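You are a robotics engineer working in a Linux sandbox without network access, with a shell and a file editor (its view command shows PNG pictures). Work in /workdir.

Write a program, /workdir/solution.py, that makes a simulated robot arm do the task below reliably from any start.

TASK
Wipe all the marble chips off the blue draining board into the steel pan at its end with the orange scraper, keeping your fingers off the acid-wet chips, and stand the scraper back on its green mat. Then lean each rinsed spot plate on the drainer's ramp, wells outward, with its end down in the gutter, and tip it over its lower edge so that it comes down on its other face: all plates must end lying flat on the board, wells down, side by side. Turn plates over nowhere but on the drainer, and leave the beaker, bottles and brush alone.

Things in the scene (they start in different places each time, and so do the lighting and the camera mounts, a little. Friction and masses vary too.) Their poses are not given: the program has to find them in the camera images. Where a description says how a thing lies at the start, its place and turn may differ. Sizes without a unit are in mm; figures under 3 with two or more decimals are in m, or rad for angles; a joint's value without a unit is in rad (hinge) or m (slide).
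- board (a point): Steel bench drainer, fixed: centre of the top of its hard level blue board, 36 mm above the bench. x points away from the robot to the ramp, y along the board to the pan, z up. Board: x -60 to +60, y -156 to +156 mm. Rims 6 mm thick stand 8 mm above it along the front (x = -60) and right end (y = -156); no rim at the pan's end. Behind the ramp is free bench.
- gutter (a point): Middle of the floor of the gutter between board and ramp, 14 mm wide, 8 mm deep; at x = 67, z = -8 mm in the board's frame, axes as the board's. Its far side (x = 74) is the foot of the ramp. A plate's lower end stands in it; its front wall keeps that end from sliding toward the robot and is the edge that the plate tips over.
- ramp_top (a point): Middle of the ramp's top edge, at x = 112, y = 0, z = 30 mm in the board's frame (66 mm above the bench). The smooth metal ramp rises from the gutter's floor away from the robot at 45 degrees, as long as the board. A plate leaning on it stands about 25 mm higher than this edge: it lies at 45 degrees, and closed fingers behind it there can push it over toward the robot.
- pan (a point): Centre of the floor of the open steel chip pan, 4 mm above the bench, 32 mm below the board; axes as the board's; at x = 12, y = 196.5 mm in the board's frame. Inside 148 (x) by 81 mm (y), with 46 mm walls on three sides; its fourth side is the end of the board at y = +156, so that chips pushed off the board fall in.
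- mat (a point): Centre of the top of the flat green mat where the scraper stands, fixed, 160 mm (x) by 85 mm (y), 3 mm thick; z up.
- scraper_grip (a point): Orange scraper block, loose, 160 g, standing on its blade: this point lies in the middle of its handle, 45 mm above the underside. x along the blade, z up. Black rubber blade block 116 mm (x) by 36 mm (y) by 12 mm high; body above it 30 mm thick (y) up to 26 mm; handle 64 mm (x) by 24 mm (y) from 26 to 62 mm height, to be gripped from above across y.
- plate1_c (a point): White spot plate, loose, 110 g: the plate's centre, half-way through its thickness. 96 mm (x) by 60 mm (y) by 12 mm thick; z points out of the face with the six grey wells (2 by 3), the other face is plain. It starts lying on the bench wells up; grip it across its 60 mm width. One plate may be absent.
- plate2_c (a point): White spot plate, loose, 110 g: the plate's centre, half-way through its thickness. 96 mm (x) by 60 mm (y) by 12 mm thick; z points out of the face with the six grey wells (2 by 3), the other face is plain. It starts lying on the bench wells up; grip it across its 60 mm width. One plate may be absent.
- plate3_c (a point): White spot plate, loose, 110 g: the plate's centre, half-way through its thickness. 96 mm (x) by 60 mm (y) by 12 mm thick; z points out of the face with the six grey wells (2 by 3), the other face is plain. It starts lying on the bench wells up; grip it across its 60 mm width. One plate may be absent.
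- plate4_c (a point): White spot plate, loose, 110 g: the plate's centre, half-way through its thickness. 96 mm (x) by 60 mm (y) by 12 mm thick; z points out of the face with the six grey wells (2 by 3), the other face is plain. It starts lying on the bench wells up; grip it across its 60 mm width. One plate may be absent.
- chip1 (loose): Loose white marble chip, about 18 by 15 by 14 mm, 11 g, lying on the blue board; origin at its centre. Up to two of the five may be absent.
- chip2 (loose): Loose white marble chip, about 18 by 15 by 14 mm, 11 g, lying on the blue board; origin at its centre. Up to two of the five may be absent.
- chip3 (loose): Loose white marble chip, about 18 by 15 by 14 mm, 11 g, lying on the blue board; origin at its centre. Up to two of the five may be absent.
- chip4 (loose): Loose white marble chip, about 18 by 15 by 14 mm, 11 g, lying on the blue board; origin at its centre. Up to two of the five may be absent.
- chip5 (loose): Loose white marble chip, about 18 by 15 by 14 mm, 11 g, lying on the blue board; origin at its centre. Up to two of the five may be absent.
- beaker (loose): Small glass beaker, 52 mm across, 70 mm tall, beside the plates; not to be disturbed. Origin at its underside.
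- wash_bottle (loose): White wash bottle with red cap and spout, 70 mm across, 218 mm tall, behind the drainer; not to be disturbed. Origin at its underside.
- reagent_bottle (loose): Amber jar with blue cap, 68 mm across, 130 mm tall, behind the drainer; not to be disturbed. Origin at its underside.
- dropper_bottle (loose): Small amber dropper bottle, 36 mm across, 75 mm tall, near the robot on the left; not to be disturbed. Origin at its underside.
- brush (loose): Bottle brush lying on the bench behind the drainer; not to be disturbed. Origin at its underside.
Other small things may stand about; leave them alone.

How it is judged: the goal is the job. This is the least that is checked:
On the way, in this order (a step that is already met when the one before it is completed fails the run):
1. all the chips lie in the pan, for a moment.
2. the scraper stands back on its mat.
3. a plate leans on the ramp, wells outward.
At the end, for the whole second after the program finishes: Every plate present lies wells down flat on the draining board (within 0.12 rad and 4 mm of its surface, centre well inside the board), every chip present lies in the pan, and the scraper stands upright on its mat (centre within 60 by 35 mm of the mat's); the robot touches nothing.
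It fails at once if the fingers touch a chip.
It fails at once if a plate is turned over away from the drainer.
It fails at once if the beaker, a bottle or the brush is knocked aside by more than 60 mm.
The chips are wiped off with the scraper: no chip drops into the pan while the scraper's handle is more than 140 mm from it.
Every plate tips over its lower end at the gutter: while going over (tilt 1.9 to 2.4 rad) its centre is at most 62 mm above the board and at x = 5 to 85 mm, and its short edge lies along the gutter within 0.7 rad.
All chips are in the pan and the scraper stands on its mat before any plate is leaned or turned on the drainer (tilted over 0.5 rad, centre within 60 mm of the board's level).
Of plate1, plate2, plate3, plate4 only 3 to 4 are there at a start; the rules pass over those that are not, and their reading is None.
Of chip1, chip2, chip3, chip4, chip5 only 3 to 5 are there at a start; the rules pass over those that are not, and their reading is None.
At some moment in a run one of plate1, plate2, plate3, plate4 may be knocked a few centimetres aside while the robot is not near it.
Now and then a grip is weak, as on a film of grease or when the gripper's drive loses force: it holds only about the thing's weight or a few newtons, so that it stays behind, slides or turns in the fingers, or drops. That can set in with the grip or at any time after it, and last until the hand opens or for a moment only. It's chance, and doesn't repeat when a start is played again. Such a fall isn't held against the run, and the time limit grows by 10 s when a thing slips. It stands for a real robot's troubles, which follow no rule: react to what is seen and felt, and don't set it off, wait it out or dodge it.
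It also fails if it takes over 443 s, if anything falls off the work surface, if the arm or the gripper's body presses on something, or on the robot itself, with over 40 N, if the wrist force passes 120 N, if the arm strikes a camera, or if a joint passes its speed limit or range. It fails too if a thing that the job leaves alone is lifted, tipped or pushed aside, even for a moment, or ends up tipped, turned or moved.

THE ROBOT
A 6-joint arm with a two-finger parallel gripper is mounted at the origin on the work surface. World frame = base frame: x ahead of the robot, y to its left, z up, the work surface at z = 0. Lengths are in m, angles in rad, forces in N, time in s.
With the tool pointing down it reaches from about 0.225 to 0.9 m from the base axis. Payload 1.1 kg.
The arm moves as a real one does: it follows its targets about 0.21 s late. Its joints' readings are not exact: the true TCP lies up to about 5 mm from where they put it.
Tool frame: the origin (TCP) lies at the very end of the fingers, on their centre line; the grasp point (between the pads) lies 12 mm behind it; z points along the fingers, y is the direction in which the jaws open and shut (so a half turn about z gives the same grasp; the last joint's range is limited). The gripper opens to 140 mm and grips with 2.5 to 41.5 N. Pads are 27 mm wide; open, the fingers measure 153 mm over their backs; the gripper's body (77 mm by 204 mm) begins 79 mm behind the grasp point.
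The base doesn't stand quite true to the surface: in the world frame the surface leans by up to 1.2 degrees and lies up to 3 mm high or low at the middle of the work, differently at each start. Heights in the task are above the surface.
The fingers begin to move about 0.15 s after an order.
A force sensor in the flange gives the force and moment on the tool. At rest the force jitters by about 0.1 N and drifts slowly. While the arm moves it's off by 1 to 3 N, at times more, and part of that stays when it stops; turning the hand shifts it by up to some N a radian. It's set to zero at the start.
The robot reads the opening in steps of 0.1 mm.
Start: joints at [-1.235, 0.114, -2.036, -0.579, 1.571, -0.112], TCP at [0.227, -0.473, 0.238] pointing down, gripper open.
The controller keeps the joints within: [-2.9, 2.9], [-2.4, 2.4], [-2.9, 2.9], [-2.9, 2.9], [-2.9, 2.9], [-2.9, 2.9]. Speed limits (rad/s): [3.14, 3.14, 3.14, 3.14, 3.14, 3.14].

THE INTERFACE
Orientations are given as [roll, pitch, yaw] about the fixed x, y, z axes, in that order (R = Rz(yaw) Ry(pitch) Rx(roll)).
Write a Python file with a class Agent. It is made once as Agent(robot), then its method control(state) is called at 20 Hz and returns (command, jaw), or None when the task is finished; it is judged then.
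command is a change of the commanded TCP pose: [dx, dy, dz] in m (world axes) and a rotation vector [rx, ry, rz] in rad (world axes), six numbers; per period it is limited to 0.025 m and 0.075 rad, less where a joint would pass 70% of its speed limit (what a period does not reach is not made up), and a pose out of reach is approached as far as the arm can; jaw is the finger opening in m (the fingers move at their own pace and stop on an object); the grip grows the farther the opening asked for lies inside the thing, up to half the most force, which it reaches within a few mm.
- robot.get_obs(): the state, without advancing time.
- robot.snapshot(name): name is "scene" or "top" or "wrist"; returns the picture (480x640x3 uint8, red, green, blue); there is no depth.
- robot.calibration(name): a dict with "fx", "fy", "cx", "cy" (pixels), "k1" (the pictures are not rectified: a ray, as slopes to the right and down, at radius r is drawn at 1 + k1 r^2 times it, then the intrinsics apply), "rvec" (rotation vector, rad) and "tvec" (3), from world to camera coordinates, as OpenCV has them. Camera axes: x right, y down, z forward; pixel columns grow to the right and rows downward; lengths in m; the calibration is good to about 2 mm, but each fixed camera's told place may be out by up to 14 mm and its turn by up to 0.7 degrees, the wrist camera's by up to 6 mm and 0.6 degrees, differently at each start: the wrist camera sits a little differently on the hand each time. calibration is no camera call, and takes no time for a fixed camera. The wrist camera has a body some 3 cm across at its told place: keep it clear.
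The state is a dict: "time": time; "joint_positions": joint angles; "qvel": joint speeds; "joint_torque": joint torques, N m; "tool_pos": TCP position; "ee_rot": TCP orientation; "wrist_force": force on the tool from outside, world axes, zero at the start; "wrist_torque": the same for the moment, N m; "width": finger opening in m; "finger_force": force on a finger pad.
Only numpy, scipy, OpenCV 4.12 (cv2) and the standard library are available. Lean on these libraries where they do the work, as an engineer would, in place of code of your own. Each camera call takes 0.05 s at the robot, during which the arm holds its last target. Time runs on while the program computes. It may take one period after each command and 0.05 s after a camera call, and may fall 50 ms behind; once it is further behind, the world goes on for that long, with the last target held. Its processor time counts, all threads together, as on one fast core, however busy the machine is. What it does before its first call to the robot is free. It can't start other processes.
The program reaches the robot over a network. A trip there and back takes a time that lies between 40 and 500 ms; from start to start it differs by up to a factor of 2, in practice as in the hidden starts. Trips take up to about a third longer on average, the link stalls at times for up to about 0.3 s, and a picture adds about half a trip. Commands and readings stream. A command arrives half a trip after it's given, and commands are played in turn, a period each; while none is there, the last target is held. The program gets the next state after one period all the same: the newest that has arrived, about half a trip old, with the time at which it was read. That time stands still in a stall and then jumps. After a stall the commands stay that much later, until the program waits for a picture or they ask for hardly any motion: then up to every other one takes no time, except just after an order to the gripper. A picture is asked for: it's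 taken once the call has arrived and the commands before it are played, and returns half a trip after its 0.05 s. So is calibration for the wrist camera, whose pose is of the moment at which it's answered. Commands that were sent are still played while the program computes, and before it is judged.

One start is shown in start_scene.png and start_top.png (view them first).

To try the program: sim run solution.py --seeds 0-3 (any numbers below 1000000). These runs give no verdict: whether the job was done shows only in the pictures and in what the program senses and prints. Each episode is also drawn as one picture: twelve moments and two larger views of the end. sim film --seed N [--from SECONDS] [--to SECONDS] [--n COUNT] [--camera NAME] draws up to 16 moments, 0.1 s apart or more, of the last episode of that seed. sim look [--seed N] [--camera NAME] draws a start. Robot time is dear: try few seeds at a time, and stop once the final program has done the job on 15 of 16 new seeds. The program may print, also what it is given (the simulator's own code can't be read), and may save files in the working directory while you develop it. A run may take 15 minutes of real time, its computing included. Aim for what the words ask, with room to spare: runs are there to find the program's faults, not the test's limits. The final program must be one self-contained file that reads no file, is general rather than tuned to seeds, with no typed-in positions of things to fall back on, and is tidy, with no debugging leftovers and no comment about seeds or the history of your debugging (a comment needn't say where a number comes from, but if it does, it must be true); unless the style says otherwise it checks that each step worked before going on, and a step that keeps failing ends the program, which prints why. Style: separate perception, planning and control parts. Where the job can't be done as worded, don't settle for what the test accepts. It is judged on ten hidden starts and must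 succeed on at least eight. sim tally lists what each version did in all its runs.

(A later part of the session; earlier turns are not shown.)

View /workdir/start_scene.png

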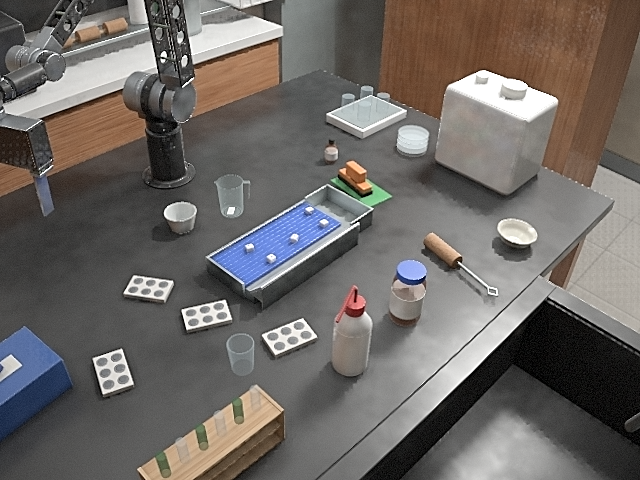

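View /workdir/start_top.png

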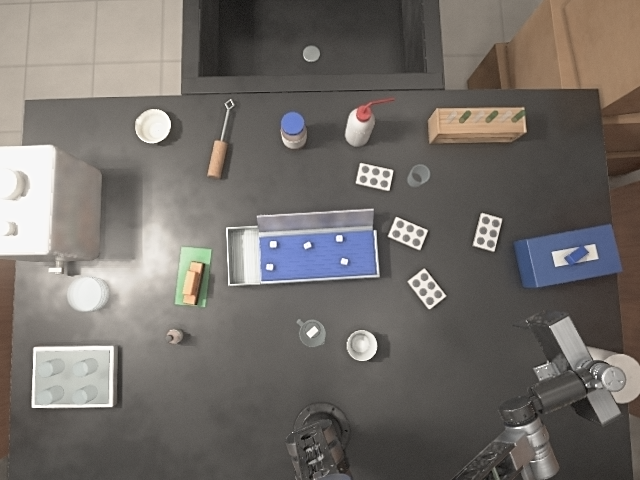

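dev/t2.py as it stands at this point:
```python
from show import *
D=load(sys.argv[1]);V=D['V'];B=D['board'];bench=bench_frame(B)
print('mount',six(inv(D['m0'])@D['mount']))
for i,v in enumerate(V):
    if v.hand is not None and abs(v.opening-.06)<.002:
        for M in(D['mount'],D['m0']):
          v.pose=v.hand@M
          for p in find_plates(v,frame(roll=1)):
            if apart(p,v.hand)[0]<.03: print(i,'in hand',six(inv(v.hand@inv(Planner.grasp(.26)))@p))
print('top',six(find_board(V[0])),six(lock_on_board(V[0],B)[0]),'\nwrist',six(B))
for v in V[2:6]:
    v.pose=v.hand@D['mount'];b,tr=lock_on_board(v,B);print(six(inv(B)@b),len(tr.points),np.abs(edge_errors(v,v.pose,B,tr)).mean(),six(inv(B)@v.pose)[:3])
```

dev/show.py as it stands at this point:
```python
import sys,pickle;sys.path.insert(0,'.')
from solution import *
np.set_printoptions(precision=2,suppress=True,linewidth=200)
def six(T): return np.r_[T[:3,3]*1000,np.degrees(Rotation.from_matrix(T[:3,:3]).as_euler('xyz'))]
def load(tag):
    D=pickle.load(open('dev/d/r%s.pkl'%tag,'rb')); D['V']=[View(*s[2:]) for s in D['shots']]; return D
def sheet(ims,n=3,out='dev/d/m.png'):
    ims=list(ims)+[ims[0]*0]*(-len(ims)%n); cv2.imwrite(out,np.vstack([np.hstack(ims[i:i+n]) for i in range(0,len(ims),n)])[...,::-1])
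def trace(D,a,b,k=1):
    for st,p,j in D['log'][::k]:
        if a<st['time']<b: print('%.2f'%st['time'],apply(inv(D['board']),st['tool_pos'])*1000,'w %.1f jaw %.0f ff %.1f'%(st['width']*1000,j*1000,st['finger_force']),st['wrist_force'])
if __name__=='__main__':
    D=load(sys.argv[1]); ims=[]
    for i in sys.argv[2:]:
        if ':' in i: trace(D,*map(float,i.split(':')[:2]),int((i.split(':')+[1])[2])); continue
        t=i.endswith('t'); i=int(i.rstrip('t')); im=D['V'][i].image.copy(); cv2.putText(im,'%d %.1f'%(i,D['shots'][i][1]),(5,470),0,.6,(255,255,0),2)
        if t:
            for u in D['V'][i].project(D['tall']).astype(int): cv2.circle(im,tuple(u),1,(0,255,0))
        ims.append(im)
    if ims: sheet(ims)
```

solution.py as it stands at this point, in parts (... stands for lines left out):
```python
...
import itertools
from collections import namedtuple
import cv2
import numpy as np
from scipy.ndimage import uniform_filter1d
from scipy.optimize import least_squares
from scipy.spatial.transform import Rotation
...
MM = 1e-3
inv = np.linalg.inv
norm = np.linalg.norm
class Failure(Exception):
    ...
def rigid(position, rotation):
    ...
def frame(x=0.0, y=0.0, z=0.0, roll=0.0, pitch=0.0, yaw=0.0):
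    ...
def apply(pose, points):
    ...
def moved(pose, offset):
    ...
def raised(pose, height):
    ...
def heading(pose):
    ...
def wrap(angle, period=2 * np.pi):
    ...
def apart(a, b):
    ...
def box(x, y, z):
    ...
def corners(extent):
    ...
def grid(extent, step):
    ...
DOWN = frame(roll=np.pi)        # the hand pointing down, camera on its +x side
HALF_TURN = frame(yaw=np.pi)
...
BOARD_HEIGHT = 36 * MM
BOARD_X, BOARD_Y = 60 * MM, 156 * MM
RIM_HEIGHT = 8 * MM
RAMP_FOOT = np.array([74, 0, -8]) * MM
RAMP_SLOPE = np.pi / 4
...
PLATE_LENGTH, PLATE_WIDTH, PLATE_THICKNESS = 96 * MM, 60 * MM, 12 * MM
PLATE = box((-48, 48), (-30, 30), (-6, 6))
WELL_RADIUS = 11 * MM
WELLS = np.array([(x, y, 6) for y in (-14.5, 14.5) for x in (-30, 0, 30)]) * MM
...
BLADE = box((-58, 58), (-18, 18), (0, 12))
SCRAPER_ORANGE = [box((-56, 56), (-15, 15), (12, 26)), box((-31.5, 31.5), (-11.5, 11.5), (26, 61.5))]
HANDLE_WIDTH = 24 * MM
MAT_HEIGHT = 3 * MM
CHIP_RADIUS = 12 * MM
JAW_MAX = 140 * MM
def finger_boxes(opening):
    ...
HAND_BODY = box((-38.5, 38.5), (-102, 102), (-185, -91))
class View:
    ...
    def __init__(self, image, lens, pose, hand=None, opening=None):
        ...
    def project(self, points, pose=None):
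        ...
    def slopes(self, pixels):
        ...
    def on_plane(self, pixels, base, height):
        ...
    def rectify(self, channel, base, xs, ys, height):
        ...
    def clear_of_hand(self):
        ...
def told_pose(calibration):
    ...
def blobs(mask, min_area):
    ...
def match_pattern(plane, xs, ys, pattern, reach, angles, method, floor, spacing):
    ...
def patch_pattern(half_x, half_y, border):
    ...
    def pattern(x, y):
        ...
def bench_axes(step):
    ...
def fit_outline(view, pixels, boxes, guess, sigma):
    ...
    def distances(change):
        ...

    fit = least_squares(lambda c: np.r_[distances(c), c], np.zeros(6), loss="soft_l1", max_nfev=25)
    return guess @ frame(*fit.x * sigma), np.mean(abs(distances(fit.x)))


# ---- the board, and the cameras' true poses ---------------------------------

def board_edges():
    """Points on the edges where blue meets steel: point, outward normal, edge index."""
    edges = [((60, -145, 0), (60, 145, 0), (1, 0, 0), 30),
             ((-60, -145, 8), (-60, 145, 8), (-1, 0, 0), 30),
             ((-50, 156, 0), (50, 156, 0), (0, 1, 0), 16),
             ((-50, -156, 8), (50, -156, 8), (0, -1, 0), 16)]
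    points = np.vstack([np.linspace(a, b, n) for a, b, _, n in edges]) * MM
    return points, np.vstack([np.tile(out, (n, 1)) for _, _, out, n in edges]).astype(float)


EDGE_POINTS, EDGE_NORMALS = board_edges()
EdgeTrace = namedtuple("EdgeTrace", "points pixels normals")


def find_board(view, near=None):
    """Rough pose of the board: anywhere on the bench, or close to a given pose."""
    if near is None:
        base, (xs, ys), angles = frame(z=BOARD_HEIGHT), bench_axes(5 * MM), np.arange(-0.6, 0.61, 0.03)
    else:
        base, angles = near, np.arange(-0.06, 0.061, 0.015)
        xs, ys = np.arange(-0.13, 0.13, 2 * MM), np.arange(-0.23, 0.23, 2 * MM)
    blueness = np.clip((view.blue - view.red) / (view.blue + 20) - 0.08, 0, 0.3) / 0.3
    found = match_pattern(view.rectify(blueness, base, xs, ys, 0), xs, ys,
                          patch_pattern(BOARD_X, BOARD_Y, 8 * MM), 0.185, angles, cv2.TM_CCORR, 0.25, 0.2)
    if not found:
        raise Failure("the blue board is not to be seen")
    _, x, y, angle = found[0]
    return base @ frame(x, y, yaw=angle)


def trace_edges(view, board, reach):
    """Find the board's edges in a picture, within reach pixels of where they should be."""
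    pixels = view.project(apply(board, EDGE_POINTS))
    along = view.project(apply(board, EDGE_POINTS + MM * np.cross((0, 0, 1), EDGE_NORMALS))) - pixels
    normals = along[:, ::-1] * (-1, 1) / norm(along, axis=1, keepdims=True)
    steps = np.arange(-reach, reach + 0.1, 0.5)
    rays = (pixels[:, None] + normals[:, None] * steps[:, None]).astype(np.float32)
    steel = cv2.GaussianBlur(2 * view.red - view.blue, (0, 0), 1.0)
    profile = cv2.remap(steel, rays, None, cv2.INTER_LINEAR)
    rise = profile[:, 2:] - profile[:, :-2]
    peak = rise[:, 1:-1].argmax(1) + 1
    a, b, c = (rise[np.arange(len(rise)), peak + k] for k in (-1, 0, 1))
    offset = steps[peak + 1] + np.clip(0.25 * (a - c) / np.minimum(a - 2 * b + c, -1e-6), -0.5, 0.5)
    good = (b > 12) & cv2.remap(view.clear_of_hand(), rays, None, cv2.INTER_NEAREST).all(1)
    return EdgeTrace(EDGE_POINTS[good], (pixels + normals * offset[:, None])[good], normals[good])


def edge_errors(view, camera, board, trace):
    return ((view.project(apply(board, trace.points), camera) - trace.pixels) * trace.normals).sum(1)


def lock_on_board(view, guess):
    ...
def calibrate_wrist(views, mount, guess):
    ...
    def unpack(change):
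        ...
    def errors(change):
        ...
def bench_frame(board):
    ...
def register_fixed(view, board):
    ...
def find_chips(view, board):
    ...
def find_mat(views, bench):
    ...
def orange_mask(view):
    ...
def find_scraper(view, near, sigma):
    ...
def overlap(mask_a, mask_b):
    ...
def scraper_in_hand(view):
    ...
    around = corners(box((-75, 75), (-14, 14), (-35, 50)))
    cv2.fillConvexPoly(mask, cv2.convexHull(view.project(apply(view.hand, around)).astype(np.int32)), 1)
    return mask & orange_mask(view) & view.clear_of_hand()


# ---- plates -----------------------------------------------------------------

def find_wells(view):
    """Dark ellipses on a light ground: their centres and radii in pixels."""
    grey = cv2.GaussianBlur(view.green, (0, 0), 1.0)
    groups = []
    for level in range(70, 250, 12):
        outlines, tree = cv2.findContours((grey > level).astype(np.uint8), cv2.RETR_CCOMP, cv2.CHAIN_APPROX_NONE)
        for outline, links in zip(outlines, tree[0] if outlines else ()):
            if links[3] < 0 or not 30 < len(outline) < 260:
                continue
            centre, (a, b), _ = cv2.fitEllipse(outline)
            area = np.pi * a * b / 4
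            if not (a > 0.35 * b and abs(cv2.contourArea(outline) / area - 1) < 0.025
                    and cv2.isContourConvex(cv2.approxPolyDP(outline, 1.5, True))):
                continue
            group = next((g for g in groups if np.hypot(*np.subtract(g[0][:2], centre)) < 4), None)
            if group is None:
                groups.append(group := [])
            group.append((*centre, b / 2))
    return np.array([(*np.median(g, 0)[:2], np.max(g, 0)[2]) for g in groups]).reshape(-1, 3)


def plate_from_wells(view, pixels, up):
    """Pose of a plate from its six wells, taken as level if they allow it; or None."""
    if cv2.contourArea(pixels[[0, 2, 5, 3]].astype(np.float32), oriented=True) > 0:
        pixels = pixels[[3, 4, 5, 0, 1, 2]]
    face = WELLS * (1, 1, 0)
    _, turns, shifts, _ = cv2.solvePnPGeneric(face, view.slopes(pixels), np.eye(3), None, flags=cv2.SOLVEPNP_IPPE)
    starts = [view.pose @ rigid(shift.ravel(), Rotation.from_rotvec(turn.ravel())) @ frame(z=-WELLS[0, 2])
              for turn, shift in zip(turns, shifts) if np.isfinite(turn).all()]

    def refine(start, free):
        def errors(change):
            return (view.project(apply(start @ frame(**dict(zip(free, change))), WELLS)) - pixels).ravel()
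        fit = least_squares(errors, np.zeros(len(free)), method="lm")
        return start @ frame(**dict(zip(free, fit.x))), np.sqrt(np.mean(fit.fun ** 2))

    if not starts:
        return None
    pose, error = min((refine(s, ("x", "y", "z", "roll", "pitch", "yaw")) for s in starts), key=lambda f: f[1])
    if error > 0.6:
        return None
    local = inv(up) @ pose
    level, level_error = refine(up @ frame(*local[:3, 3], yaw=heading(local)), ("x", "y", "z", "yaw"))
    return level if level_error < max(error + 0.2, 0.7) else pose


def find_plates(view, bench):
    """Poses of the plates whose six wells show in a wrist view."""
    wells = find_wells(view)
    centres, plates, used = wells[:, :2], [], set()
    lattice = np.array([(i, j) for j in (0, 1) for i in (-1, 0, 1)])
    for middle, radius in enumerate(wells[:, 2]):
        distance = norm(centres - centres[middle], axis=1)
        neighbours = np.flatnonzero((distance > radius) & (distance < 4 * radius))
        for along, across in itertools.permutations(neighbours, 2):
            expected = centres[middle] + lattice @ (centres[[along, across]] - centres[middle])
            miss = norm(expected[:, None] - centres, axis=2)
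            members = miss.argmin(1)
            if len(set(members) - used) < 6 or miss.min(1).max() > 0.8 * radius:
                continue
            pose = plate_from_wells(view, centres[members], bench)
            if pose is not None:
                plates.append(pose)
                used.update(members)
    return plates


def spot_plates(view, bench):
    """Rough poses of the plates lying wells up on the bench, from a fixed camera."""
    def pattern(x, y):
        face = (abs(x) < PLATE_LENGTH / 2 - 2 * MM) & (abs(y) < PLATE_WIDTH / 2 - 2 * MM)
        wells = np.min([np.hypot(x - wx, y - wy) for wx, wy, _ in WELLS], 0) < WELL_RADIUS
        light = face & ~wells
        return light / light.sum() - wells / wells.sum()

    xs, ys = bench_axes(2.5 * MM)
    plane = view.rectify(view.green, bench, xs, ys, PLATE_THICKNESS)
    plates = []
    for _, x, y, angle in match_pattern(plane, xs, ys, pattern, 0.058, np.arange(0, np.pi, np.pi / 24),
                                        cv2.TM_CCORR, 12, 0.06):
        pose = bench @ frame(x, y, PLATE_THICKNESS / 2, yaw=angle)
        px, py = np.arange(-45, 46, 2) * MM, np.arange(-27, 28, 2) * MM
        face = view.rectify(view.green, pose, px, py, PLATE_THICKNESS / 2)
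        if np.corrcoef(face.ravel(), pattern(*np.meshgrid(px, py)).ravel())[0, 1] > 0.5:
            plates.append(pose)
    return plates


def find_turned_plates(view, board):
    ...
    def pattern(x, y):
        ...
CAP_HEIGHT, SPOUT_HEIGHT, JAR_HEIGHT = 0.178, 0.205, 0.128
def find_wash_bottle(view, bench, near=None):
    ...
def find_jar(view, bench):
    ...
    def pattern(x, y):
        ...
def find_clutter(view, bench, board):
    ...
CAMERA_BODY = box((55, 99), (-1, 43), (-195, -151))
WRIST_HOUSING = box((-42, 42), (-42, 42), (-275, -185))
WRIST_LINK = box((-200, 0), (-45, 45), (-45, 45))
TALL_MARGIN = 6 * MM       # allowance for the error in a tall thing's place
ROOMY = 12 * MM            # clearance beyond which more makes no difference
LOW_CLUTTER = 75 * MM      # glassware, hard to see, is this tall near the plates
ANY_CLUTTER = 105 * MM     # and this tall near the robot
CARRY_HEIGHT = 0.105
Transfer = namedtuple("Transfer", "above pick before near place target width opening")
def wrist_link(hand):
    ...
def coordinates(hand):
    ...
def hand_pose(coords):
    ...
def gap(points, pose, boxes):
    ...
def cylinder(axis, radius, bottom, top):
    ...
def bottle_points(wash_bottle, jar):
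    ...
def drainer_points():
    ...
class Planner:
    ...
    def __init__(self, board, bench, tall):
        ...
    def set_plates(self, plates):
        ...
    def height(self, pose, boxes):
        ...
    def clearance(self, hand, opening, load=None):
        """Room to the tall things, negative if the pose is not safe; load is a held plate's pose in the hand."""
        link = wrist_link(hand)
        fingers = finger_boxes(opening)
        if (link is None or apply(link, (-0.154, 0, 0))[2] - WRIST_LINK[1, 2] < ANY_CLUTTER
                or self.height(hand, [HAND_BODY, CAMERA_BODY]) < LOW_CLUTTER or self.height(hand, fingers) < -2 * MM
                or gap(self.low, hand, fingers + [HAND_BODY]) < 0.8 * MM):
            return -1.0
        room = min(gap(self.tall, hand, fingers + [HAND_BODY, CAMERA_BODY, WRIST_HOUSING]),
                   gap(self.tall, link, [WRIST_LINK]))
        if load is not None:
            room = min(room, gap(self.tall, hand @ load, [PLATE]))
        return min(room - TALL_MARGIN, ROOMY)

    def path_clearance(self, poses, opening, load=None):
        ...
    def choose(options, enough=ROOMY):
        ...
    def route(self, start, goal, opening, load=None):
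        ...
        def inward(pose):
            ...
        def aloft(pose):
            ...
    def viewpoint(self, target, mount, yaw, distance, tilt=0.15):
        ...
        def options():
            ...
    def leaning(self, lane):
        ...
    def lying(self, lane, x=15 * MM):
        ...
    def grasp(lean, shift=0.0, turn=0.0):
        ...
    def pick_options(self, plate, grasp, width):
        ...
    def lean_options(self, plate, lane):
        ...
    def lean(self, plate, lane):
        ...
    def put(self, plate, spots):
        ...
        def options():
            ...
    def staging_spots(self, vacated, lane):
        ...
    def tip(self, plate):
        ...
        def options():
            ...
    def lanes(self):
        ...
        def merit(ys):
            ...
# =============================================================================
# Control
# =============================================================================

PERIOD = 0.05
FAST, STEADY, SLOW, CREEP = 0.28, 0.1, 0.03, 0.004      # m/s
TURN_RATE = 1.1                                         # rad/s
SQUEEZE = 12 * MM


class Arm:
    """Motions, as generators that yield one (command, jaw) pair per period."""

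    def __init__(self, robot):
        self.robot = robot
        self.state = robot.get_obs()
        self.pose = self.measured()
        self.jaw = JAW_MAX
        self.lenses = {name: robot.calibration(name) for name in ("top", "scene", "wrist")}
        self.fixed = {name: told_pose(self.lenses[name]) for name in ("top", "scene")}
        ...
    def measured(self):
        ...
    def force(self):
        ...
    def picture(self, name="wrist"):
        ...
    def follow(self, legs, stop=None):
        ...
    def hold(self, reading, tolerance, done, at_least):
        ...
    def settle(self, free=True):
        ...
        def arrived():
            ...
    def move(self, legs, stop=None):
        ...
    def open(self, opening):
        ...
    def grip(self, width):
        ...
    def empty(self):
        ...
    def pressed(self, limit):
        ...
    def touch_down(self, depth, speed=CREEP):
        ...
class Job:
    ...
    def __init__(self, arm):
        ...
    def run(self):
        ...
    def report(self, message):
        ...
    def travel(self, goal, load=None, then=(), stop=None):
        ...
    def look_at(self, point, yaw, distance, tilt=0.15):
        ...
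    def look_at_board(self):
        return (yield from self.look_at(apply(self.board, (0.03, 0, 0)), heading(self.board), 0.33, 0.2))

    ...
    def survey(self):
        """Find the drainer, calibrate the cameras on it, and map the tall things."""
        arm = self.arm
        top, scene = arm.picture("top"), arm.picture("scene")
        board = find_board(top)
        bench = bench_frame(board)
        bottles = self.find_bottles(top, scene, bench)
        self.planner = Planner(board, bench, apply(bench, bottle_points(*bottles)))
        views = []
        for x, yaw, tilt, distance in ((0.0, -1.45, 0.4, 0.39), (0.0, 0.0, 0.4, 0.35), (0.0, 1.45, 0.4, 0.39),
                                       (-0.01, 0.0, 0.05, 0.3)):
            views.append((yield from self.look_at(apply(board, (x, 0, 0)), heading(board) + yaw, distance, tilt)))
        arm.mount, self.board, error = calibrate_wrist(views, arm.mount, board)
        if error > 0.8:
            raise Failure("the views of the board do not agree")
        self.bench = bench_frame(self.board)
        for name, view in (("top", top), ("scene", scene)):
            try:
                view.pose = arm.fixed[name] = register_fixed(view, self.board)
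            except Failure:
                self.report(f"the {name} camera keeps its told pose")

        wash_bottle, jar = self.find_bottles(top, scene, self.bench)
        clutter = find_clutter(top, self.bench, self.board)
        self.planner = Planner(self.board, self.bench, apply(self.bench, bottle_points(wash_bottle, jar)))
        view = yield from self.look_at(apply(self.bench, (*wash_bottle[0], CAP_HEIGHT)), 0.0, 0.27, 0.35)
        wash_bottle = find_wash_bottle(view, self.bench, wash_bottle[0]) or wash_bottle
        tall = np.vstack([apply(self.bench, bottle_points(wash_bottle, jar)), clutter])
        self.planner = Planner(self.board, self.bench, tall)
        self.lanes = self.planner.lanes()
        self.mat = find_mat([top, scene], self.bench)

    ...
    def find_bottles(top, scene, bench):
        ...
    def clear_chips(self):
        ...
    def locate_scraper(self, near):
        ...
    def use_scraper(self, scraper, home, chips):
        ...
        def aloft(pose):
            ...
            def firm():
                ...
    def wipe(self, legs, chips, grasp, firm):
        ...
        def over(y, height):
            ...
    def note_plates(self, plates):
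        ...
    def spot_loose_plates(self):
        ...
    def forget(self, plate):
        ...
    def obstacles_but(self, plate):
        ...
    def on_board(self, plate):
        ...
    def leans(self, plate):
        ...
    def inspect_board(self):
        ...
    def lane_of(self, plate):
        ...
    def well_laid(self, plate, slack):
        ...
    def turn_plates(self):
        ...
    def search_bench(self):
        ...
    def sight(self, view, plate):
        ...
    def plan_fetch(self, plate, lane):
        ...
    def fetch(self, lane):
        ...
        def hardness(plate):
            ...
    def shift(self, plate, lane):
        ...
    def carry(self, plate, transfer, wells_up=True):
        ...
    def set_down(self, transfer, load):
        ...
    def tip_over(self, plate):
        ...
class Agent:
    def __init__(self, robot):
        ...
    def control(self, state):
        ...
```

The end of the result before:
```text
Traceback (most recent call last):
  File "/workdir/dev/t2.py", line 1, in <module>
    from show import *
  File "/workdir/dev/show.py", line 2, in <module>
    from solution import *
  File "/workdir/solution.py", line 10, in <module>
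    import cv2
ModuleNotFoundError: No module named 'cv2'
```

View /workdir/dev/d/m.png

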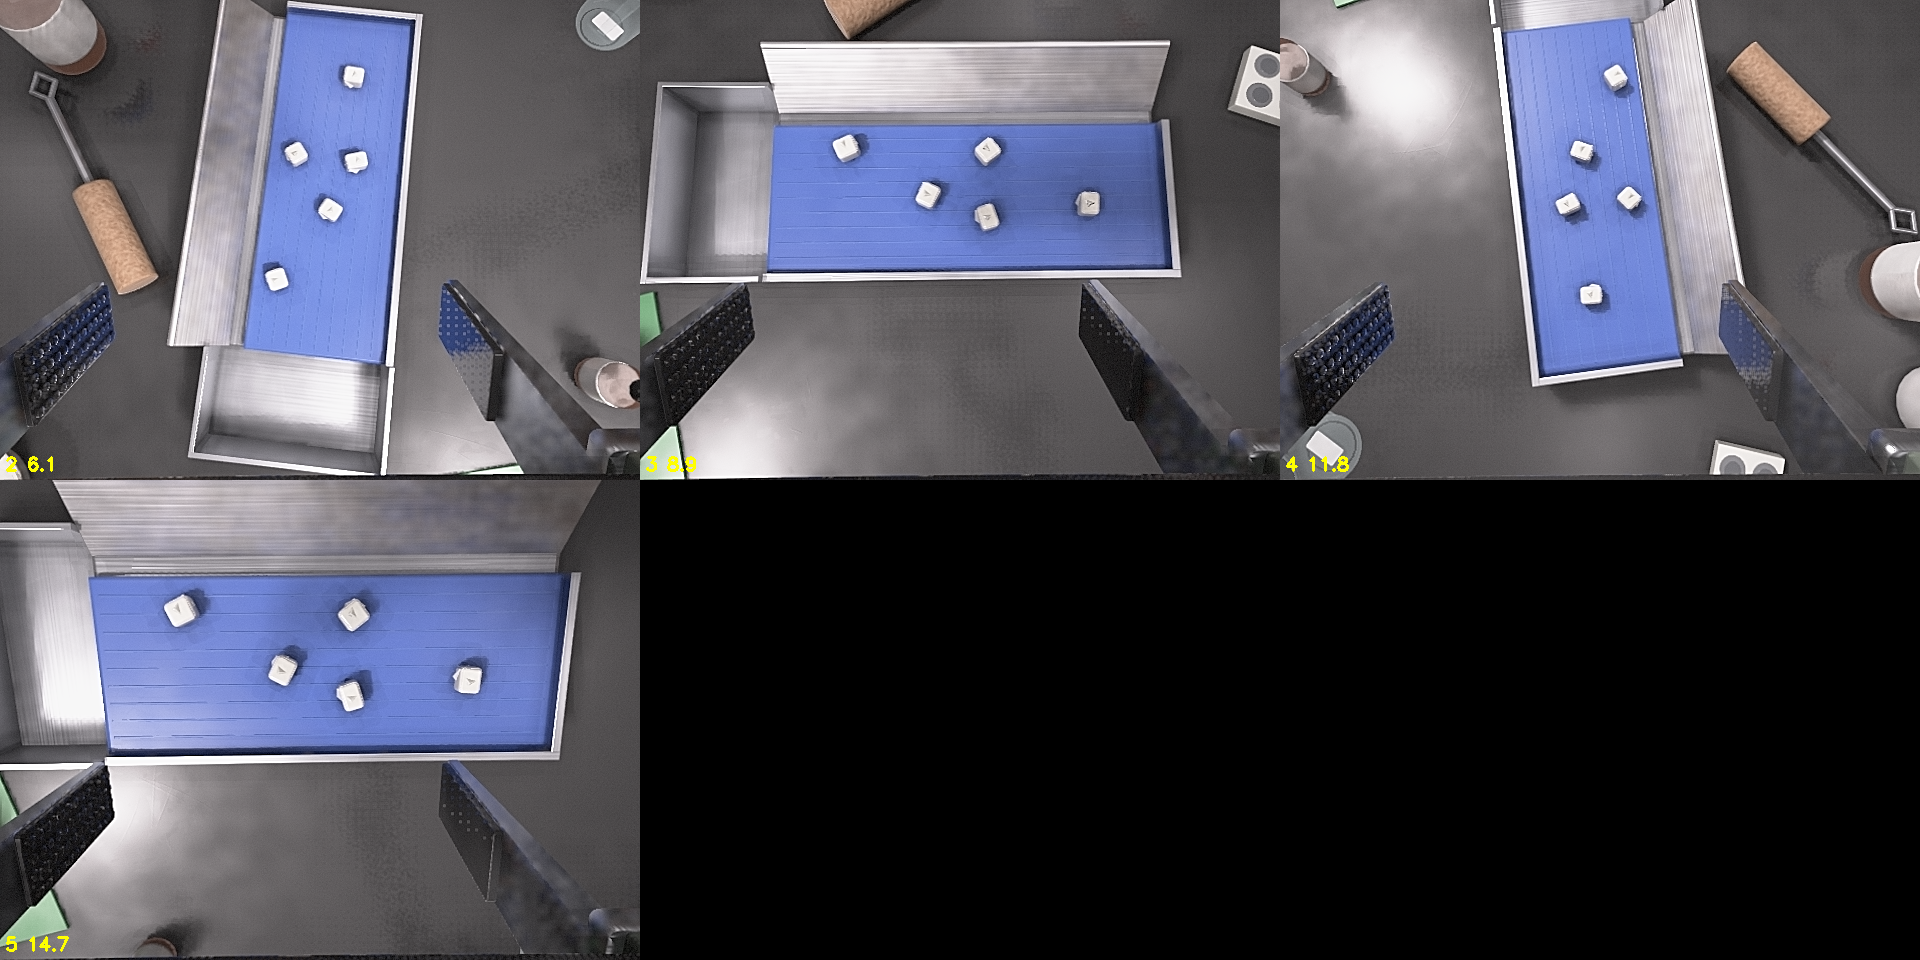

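```bash
cd /workdir; python3 dev/t2.py 8128
```

```text
mount [-1.43 -6.73  1.8  -0.26  0.04  1.92]
top [555.   185.    36.     0.     0.    -6.88] [554.04 185.24  49.92  -0.22   1.56  -6.92] 
wrist [542.97 181.47  37.12   0.57   0.48  -8.13]
[ 0.8  -1.42  4.1   2.46 -1.06 -0.19] 92 0.9446711870802256 [ -3.95 101.48 377.93]
[-0.09 -0.84 -0.23  0.45  0.02  0.01] 90 0.2961463834216426 [-74.73   7.69 338.51]
[ 0.72  2.31  4.8  -2.9   0.78  0.31] 92 1.0095949313980832 [ -1.92 -84.64 378.9 ]
[ 0.11 -0.58  0.02 -0.15  0.4   0.03] 90 0.6861584166685855 [ 33.04   9.38 297.24]
```

```bash
cd /workdir; cat > dev/t3.py <<'E'
from show import *
D=load(sys.argv[1]);V=D['V'];B=D['board'];bench=bench_frame(B)
print(find_wells(V[23]))
ims=[]
for v in V[2:6]:
    v.pose=v.hand@D['mount'];b,tr=lock_on_board(v,B);e=edge_errors(v,v.pose,B,tr);e2=edge_errors(v,v.pose,b,tr)
    for k,sel in enumerate([tr.points[:,0]>.059,tr.points[:,0]<-.059,tr.points[:,1]>.155,tr.points[:,1]<-.155]): print(k,e[sel][::3].round(1),e2[sel][::3].round(1))
    im=cv2.resize(v.image,None,fx=3,fy=3,interpolation=2)
    for u in tr.pixels: cv2.circle(im,tuple((u*3+1.5).astype(int)),2,(255,0,0),-1)
    ims.append(im)
sheet([ims[0][:1200,600:1400],ims[2][:1200,550:1350]],2)
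E
python3 dev/t3.py 8128
```

View /workdir/dev/d/m.png

```text
[[240.75 316.08  28.49]
 [249.03 366.78  26.31]
 [313.31 364.86  25.47]
 [232.18 256.94  30.8 ]
 [308.22 254.76  30.42]]
0 [-1.9 -1.3 -1.7 -2.1 -0.7 -2.4 -3.5 -2.6 -3.  -3.2] [-1.6 -0.7 -0.7 -0.8  0.9 -0.5 -1.2  0.1  0.   0.2]
1 [-0.1  0.1 -0.2  0.1 -0.  -0.  -0.  -0.1 -0.2 -0.2] [-1.  -0.6 -0.8 -0.4 -0.4 -0.2 -0.1 -0.1  0.   0.1]
2 [-1.3  0.5  0.4  0.3  0.3  0.1] [-1.3  0.5  0.4  0.3  0.2  0.1]
3 [ 0.8  0.8  0.4  0.4  0.1 -0.2] [-0.2  0.1  0.   0.4  0.4  0.5]
0 [ 0.5  0.8  0.4  0.3  0.2  0.4  0.  -0.1 -0.2 -0.4] [-0.2  0.2 -0.1 -0.1 -0.1  0.2 -0.1 -0.1 -0.  -0.1]
1 [-0.2 -0.2  0.1 -0.1 -0.3 -0.2 -0.1 -0.3 -0.1  0.1] [-0.1 -0.   0.3  0.  -0.2 -0.1 -0.  -0.2  0.   0.1]
2 [0.2 0.8 0.7 0.5 0.4 0.5] [-0.4  0.2  0.2  0.  -0.1  0. ]
3 [-0.4 -0.4 -0.3 -0.3 -0.2  0. ] [-0.2 -0.2 -0.  -0.1  0.   0.2]
0 [-3.6 -3.2 -3.4 -3.4 -3.4  0.7  1.  -3.   0.9  1.3] [ 0.6  0.4 -0.3 -0.9 -1.4  2.2  2.  -2.5  1.   0.9]
1 [ 0.   0.  -0.2 -0.4 -0.3 -0.1 -0.1 -0.1  0.   0.5] [ 0.4  0.3  0.1 -0.2 -0.2 -0.1 -0.1 -0.2 -0.1  0.2]
2 [-0.5 -0.3 -0.2  0.1 -0.1  0.3] [-0.2 -0.  -0.   0.2 -0.1  0.2]
3 [0.9 0.7 0.5 0.6 0.4 0.5] [ 0.8  0.4  0.  -0.1 -0.5 -0.6]
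0 [-0.7 -0.6 -1.  -0.7 -0.4  0.  -0.1 -0.2 -0.2 -0.2] [-0.4 -0.4 -0.8 -0.5 -0.2  0.1 -0.  -0.2 -0.2 -0.2]
1 [-0.6 -0.3 -0.3 -0.3 -0.2 -0.5 -0.2 -0.3 -0.4  0. ] [-0.5 -0.3 -0.3 -0.3 -0.2 -0.6 -0.3 -0.4 -0.5 -0.1]
2 [-0.5  1.3  1.5  1.6  1.8  1.7] [-1.3  0.3  0.4  0.4  0.5  0.3]
3 [-0.6 -0.8 -0.8 -0.9 -1.1 -1.4] [ 0.9  0.6  0.4  0.2 -0.1 -0.5]
```

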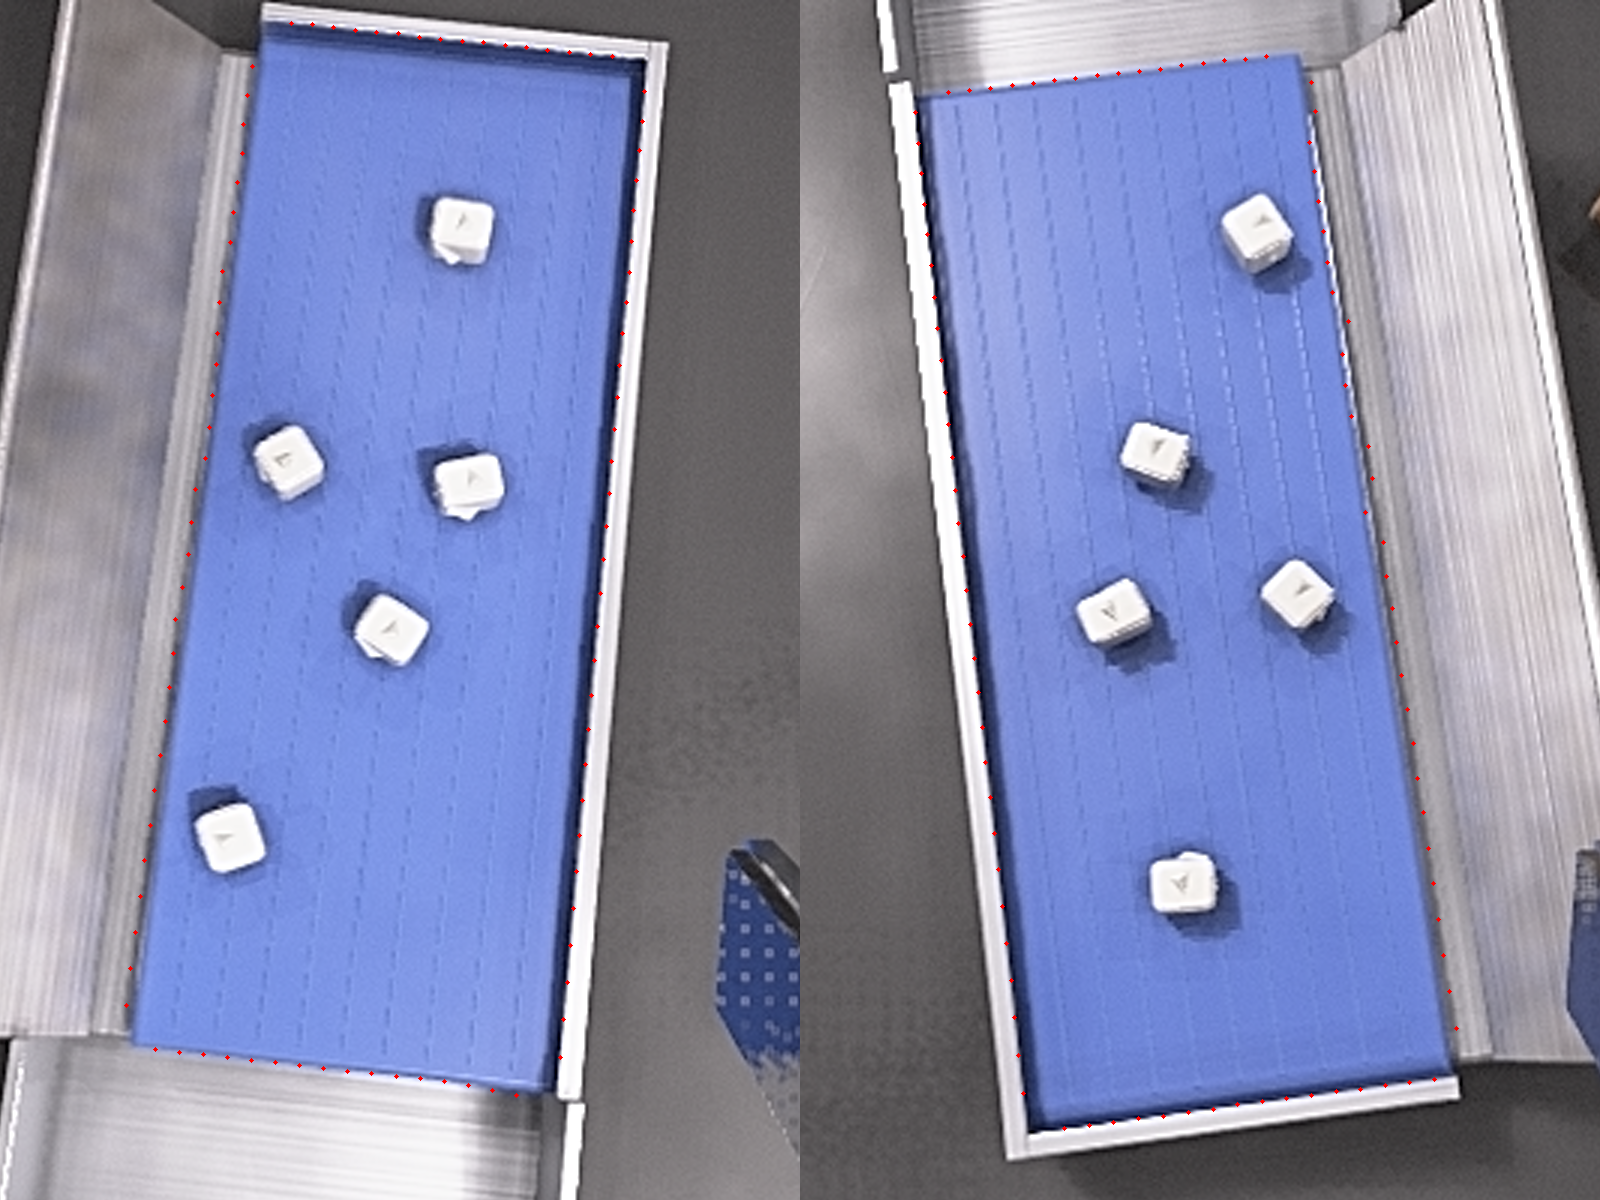

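```bash
cd /workdir; python3 - <<'E'
s=open('solution.py').read()
def rep(a,b):
    global s
    assert s.count(a)==1,(s.count(a),a); s=s.replace(a,b)
def between(a,b,new):
    global s
    i=s.index(a);j=s.index(b,i);s=s[:i]+new+s[j:]
between("def board_edges():","def find_board(",'''def board_edges():
    """Points on the board's edges, their outward normals, and whether each is on top of a rim."""
    edges = [((60, -145, 0), (60, 145, 0), (1, 0, 0), 20),
             ((-60, -145, 8), (-60, 145, 8), (-1, 0, 0), 36),
             ((-50, 156, 0), (50, 156, 0), (0, 1, 0), 16),
             ((-50, -156, 8), (50, -156, 8), (0, -1, 0), 16)]
    points = np.vstack([np.linspace(a, b, n) for a, b, _, n in edges]) * MM
    normals = np.vstack([np.tile(out, (n, 1)) for _, _, out, n in edges]).astype(float)
    return points, normals, points[:, 2] > 0


EDGE_POINTS, EDGE_NORMALS, EDGE_ON_RIM = board_edges()
EDGE_WEIGHTS = np.where(EDGE_NORMALS[:, 0] > 0, 0.4, 1.0)       # glints and shade blur the gutter's edge
EdgeTrace = namedtuple("EdgeTrace", "points pixels normals weights")


''')
rep('''    steel = cv2.GaussianBlur(2 * view.red - view.blue, (0, 0), 1.0)
    profile = cv2.remap(steel, rays, None, cv2.INTER_LINEAR)
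''','''    bright, grey = (cv2.remap(cv2.GaussianBlur(channel, (0, 0), 1.0), rays, None, cv2.INTER_LINEAR)
                    for channel in (2 * view.red - view.blue, 300 * view.red / (view.blue + 10)))
    profile = np.where(EDGE_ON_RIM[:, None], bright, grey)
''')
rep("(pixels + normals * offset[:, None])[good], normals[good])","(pixels + normals * offset[:, None])[good], normals[good], EDGE_WEIGHTS[good])")
rep("- trace.pixels) * trace.normals).sum(1)","- trace.pixels) * trace.normals).sum(1) * trace.weights")
between("def find_wells(","def spot_plates(",'''def find_wells(view):
    """Dark ellipses on a light ground: their centres and long radii in pixels."""
    grey = cv2.GaussianBlur(view.green, (0, 0), 1.0)
    shade = grey / (cv2.morphologyEx(grey, cv2.MORPH_CLOSE, np.ones((75, 75), np.uint8)) + 1)
    masks = [shade < level for level in np.arange(0.6, 0.96, 0.05)] + [grey < level for level in range(90, 250, 20)]
    groups = []
    for mask in masks:
        outlines, tree = cv2.findContours(mask.astype(np.uint8), cv2.RETR_CCOMP, cv2.CHAIN_APPROX_NONE)
        for outline, links in zip(outlines, tree[0] if outlines else ()):
            if links[3] >= 0 or not 30 < len(outline) < 260:
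                continue
            centre, (a, b), _ = cv2.fitEllipse(outline)
            if not (a > 0.35 * b and abs(cv2.contourArea(outline) / (np.pi * a * b / 4) - 1) < 0.025
                    and cv2.isContourConvex(cv2.approxPolyDP(outline, 1.5, True))):
                continue
            group = next((g for g in groups if np.hypot(*np.subtract(g[0][:2], centre)) < 4), None)
            if group is None:
                groups.append(group := [])
            group.append((*centre, b / 2))
    return np.array([(*np.median(g, 0)[:2], np.max(g, 0)[2]) for g in groups]).reshape(-1, 3)


def plate_from_wells(view, model, wells, up):
    """Pose of a plate from its wells, taken as parallel to the frame up if they allow it; or None."""
    pixels = wells[:, :2]
    _, turns, shifts, _ = cv2.solvePnPGeneric(model * (1, 1, 0), view.slopes(pixels), np.eye(3), None,
                                              flags=cv2.SOLVEPNP_IPPE)
    starts = [view.pose @ rigid(shift.ravel(), Rotation.from_rotvec(turn.ravel())) @ frame(z=-model[0, 2])
              for turn, shift in zip(turns, shifts) if np.isfinite(turn).all()]

    def refine(start, free):
        def errors(change):
            return (view.project(apply(start @ frame(**dict(zip(free, change))), model)) - pixels).ravel()
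        fit = least_squares(errors, np.zeros(len(free)), method="lm", max_nfev=60)
        return start @ frame(**dict(zip(free, fit.x))), np.sqrt(np.mean(fit.fun ** 2))

    if not starts:
        return None
    pose, error = min((refine(s, ("x", "y", "z", "roll", "pitch", "yaw")) for s in starts), key=lambda f: f[1])
    radius = WELL_RADIUS * view.focal[0] / (inv(view.pose) @ pose)[2, 3]
    if error > 0.6 or not 0.8 < np.median(wells[:, 2]) / radius < 1.25:
        return None
    local = inv(up) @ pose
    level, level_error = refine(up @ frame(*local[:3, 3], yaw=heading(local)), ("x", "y", "z", "yaw"))
    return level if level_error < max(error + 0.2, 0.7) else pose


def find_plates(view, up):
    """Poses of the plates that show five or six wells in a wrist view."""
    wells = find_wells(view)
    centres, guesses = wells[:, :2], []
    lattice = np.array([(i, j) for j in (0, 1) for i in (-1, 0, 1)])
    for middle, radius in enumerate(wells[:, 2]):
        distance = norm(centres - centres[middle], axis=1)
        for pair in itertools.permutations(np.flatnonzero((distance > radius) & (distance < 4 * radius)), 2):
            along, across = centres[list(pair)] - centres[middle]
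            if along[0] * across[1] >= along[1] * across[0]:
                continue
            miss = norm((centres[middle] + lattice @ (along, across))[:, None] - centres, axis=2)
            shown = miss.min(1) < 0.7 * radius
            if len(set(miss.argmin(1)[shown])) == shown.sum() >= 5:
                guesses.append((-shown.sum(), norm(along) + norm(across), shown, miss.argmin(1)[shown]))
    plates, used = [], set()
    for _, _, shown, members in sorted(guesses, key=lambda g: g[:2]):
        pose = None if used & set(members) else plate_from_wells(view, WELLS[shown], wells[members], up)
        if pose is not None:
            plates.append(pose)
            used.update(members)
    return plates


''')
rep(''' or self.height(hand, fingers) < -2 * MM
''','''
''')
rep('''        for x, yaw, tilt, distance in ((0.0, -1.45, 0.4, 0.39), (0.0, 0.0, 0.4, 0.35), (0.0, 1.45, 0.4, 0.39),
                                       (-0.01, 0.0, 0.05, 0.3)):
            views.append((yield from self.look_at(apply(board, (x, 0, 0)), heading(board) + yaw, distance, tilt)))
''','''        for y, yaw, tilt, distance in CALIBRATION_VIEWS:
            views.append((yield from self.look_at(apply(board, (0, y, 0)), heading(board) + yaw, distance, tilt)))
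''')
rep('''SQUEEZE = 12 * MM
''','''SQUEEZE = 12 * MM

# Views of the board (y aimed at, yaw, tilt, distance): the shifts show the
# camera's turn on the hand, the yaws and tilts its place.
CALIBRATION_VIEWS = ((-0.09, 0.0, 0.1, 0.38), (0.0, -1.45, 0.4, 0.39), (0.0, 0.0, 0.4, 0.35), (0.0, 1.45, 0.4, 0.39),
                     (0.09, 0.0, 0.1, 0.38), (0.0, 0.0, 0.05, 0.3))
''')
rep('''        view = yield from self.look_at(apply(self.bench, (*wash_bottle[0], CAP_HEIGHT)), 0.0, 0.27, 0.35)
        wash_bottle = find_wash_bottle(view, self.bench, wash_bottle[0]) or wash_bottle
''','''        between = apply(self.bench, (*(2 * wash_bottle[0] + jar) / 3, CAP_HEIGHT))
        view = yield from self.look_at(between, 0.0, max(0.28, 1.1 * norm(wash_bottle[0] - jar)), 0.3)
        wash_bottle = find_wash_bottle(view, self.bench, wash_bottle[0]) or wash_bottle
        closer = find_jar(view, self.bench)
        if closer is not None and norm(closer - jar) < 0.025:
            jar = closer
''')
rep("apply(self.board, (0.03, 0, 0)), heading(self.board), 0.33, 0.2)","apply(self.board, (0.055, 0, 0)), heading(self.board), 0.35, 0.3)")
open('solution.py','w').write(s)
E
python3 dev/t1.py | head -42; sed -i 's/^print(.top/M,B,e=calibrate_wrist(V[2:int(sys.argv[2])],D["m0"],B);D["mount"]=M;print("recal",six(inv(D["m0"])@M),e)\n&/; s/in V\[2:6\]/in V[2:int(sys.argv[2])]/' dev/t2.py; python3 dev/t2.py 8128 6
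```

```text
[0.05] [435. 150.  36.   0.   0. -30.]
[0.21] [-3.75 -0.77 -1.89 -3.29 -5.49 10.08] [426.74 154.24  36.75  12.62  -9.04 -49.31] 0.1771653531564787
[0.21] [-4.44  0.29 -1.41 -0.81 -3.71 12.13] [426.77 154.31  36.25  13.13 -10.96 -51.14] 0.12363139975076695
[0.25] [-4.19 -0.85 -1.6  -3.41 -4.33 10.85] [426.81 154.33  36.61  12.12  -4.3  -49.85] 0.13182306685210837
[0.05] [-1.85  4.13  0.6  -4.02 -0.14  8.8 ]
[0.05] [-11.33  -2.9   -4.33   2.91  -3.29   3.1 ]
[0.01] chips [ 18.83 124.35  -7.95  71.78  30.74 -93.87]
[0.01] chips [ 30.21 -94.36  -8.47  70.3   18.31 122.87]
[0.01] chips [ 30.99 -95.59  -8.69  70.06  18.09 122.63]
[0.01] chips [ -5.96  71.13  33.65 -94.26  20.78 124.61]
[0.01] chips [ -7.93  70.36  30.79 -94.41  18.88 123.96]
[0.01] chips [ -9.1   70.94  17.58 124.29  30.42 -94.06]
[0.00] mat [476.61 473.33   7.64  11.89  -4.9   -0.06]
[0.02] scr [469.53 474.76  11.46  -4.85 -10.9  -48.2 ]
[0.01] scr [471.09 475.16  15.    12.32  -3.68 -53.29]
0 [  388.1   -286.9      5.52     0.       0.   -1992.61]
0 [ 570.41 -255.69    6.23    0.      0.   2289.47]
0 [ 502.41 -395.32    6.21    0.      0.   2920.64]
[0.06]
1 [  387.49  -286.91     5.47     0.       0.   -1991.97]
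1 [ 501.87 -395.57    5.7     0.      0.   2920.13]
1 [ 569.92 -255.67    6.25    0.      0.   2289.01]
1 [  638.73  -139.52     5.49     0.       0.   -1999.08]
[0.07]
5 [ 638.5  -144.16    5.5     0.      0.   1142.68]
[0.03]
6 [ 637.16 -143.07    5.69    0.      0.   1138.66]
[0.03]
7 [ 636.94 -140.5     9.88    0.      0.   1140.37]
7 [  385.89  -288.48     6.68     0.       0.   -1995.35]
7 [ 568.76 -255.03   10.49    0.      0.   2289.29]
[0.05]
[ 387.5 -290.     6.     0.     0.  1178.1]
[ 502.5  -400.      6.      0.      0.   2879.79]
[ 637.5 -142.5    6.     0.     0.  1178.1]
[ 570.   -260.      6.      0.      0.   2356.19]
[0.14] (array([ 0.75, -0.12]), array([ 0.68, -0.09])) [776.  82.]
[ 387.5 -290.     6.     0.     0.  1178.1]
[ 635.  -140.     6.     0.     0.  1178.1]
[ 502.5  -397.5     6.      0.      0.   2879.79]
[ 567.5  -255.      6.      0.      0.   2356.19]
[0.12] (array([ 0.76, -0.13]), array([ 0.7, -0.1])) [770.  86.]
mount [-1.43 -6.73  1.8  -0.26  0.04  1.92]
recal [-1.79 -6.35  0.79 -0.21  0.21  0.62] 0.2507549451549476
top [555.   185.    36.     0.     0.    -6.88] [554.58 185.43  46.91   0.73   0.3   -7.11] 
wrist [542.88 181.24  37.94   0.43   0.29  -6.84]
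[ 0.58 -0.67  2.22  1.47 -0.11 -0.22] 88 0.3656676819076226 [ -0.12 101.36 378.33]
[-0.13 -0.71  0.1   0.31  0.2  -0.01] 88 0.2461176142483768 [-73.93   9.1  338.89]
[ 0.01  0.73  0.92 -0.53  0.31  0.05] 88 0.2931158940253455 [ -3.   -85.77 378.83]
[ 0.09 -0.82  0.05  0.54  0.36 -0.11] 86 0.2749080891969046 [ 34.08   8.47 297.41]
```

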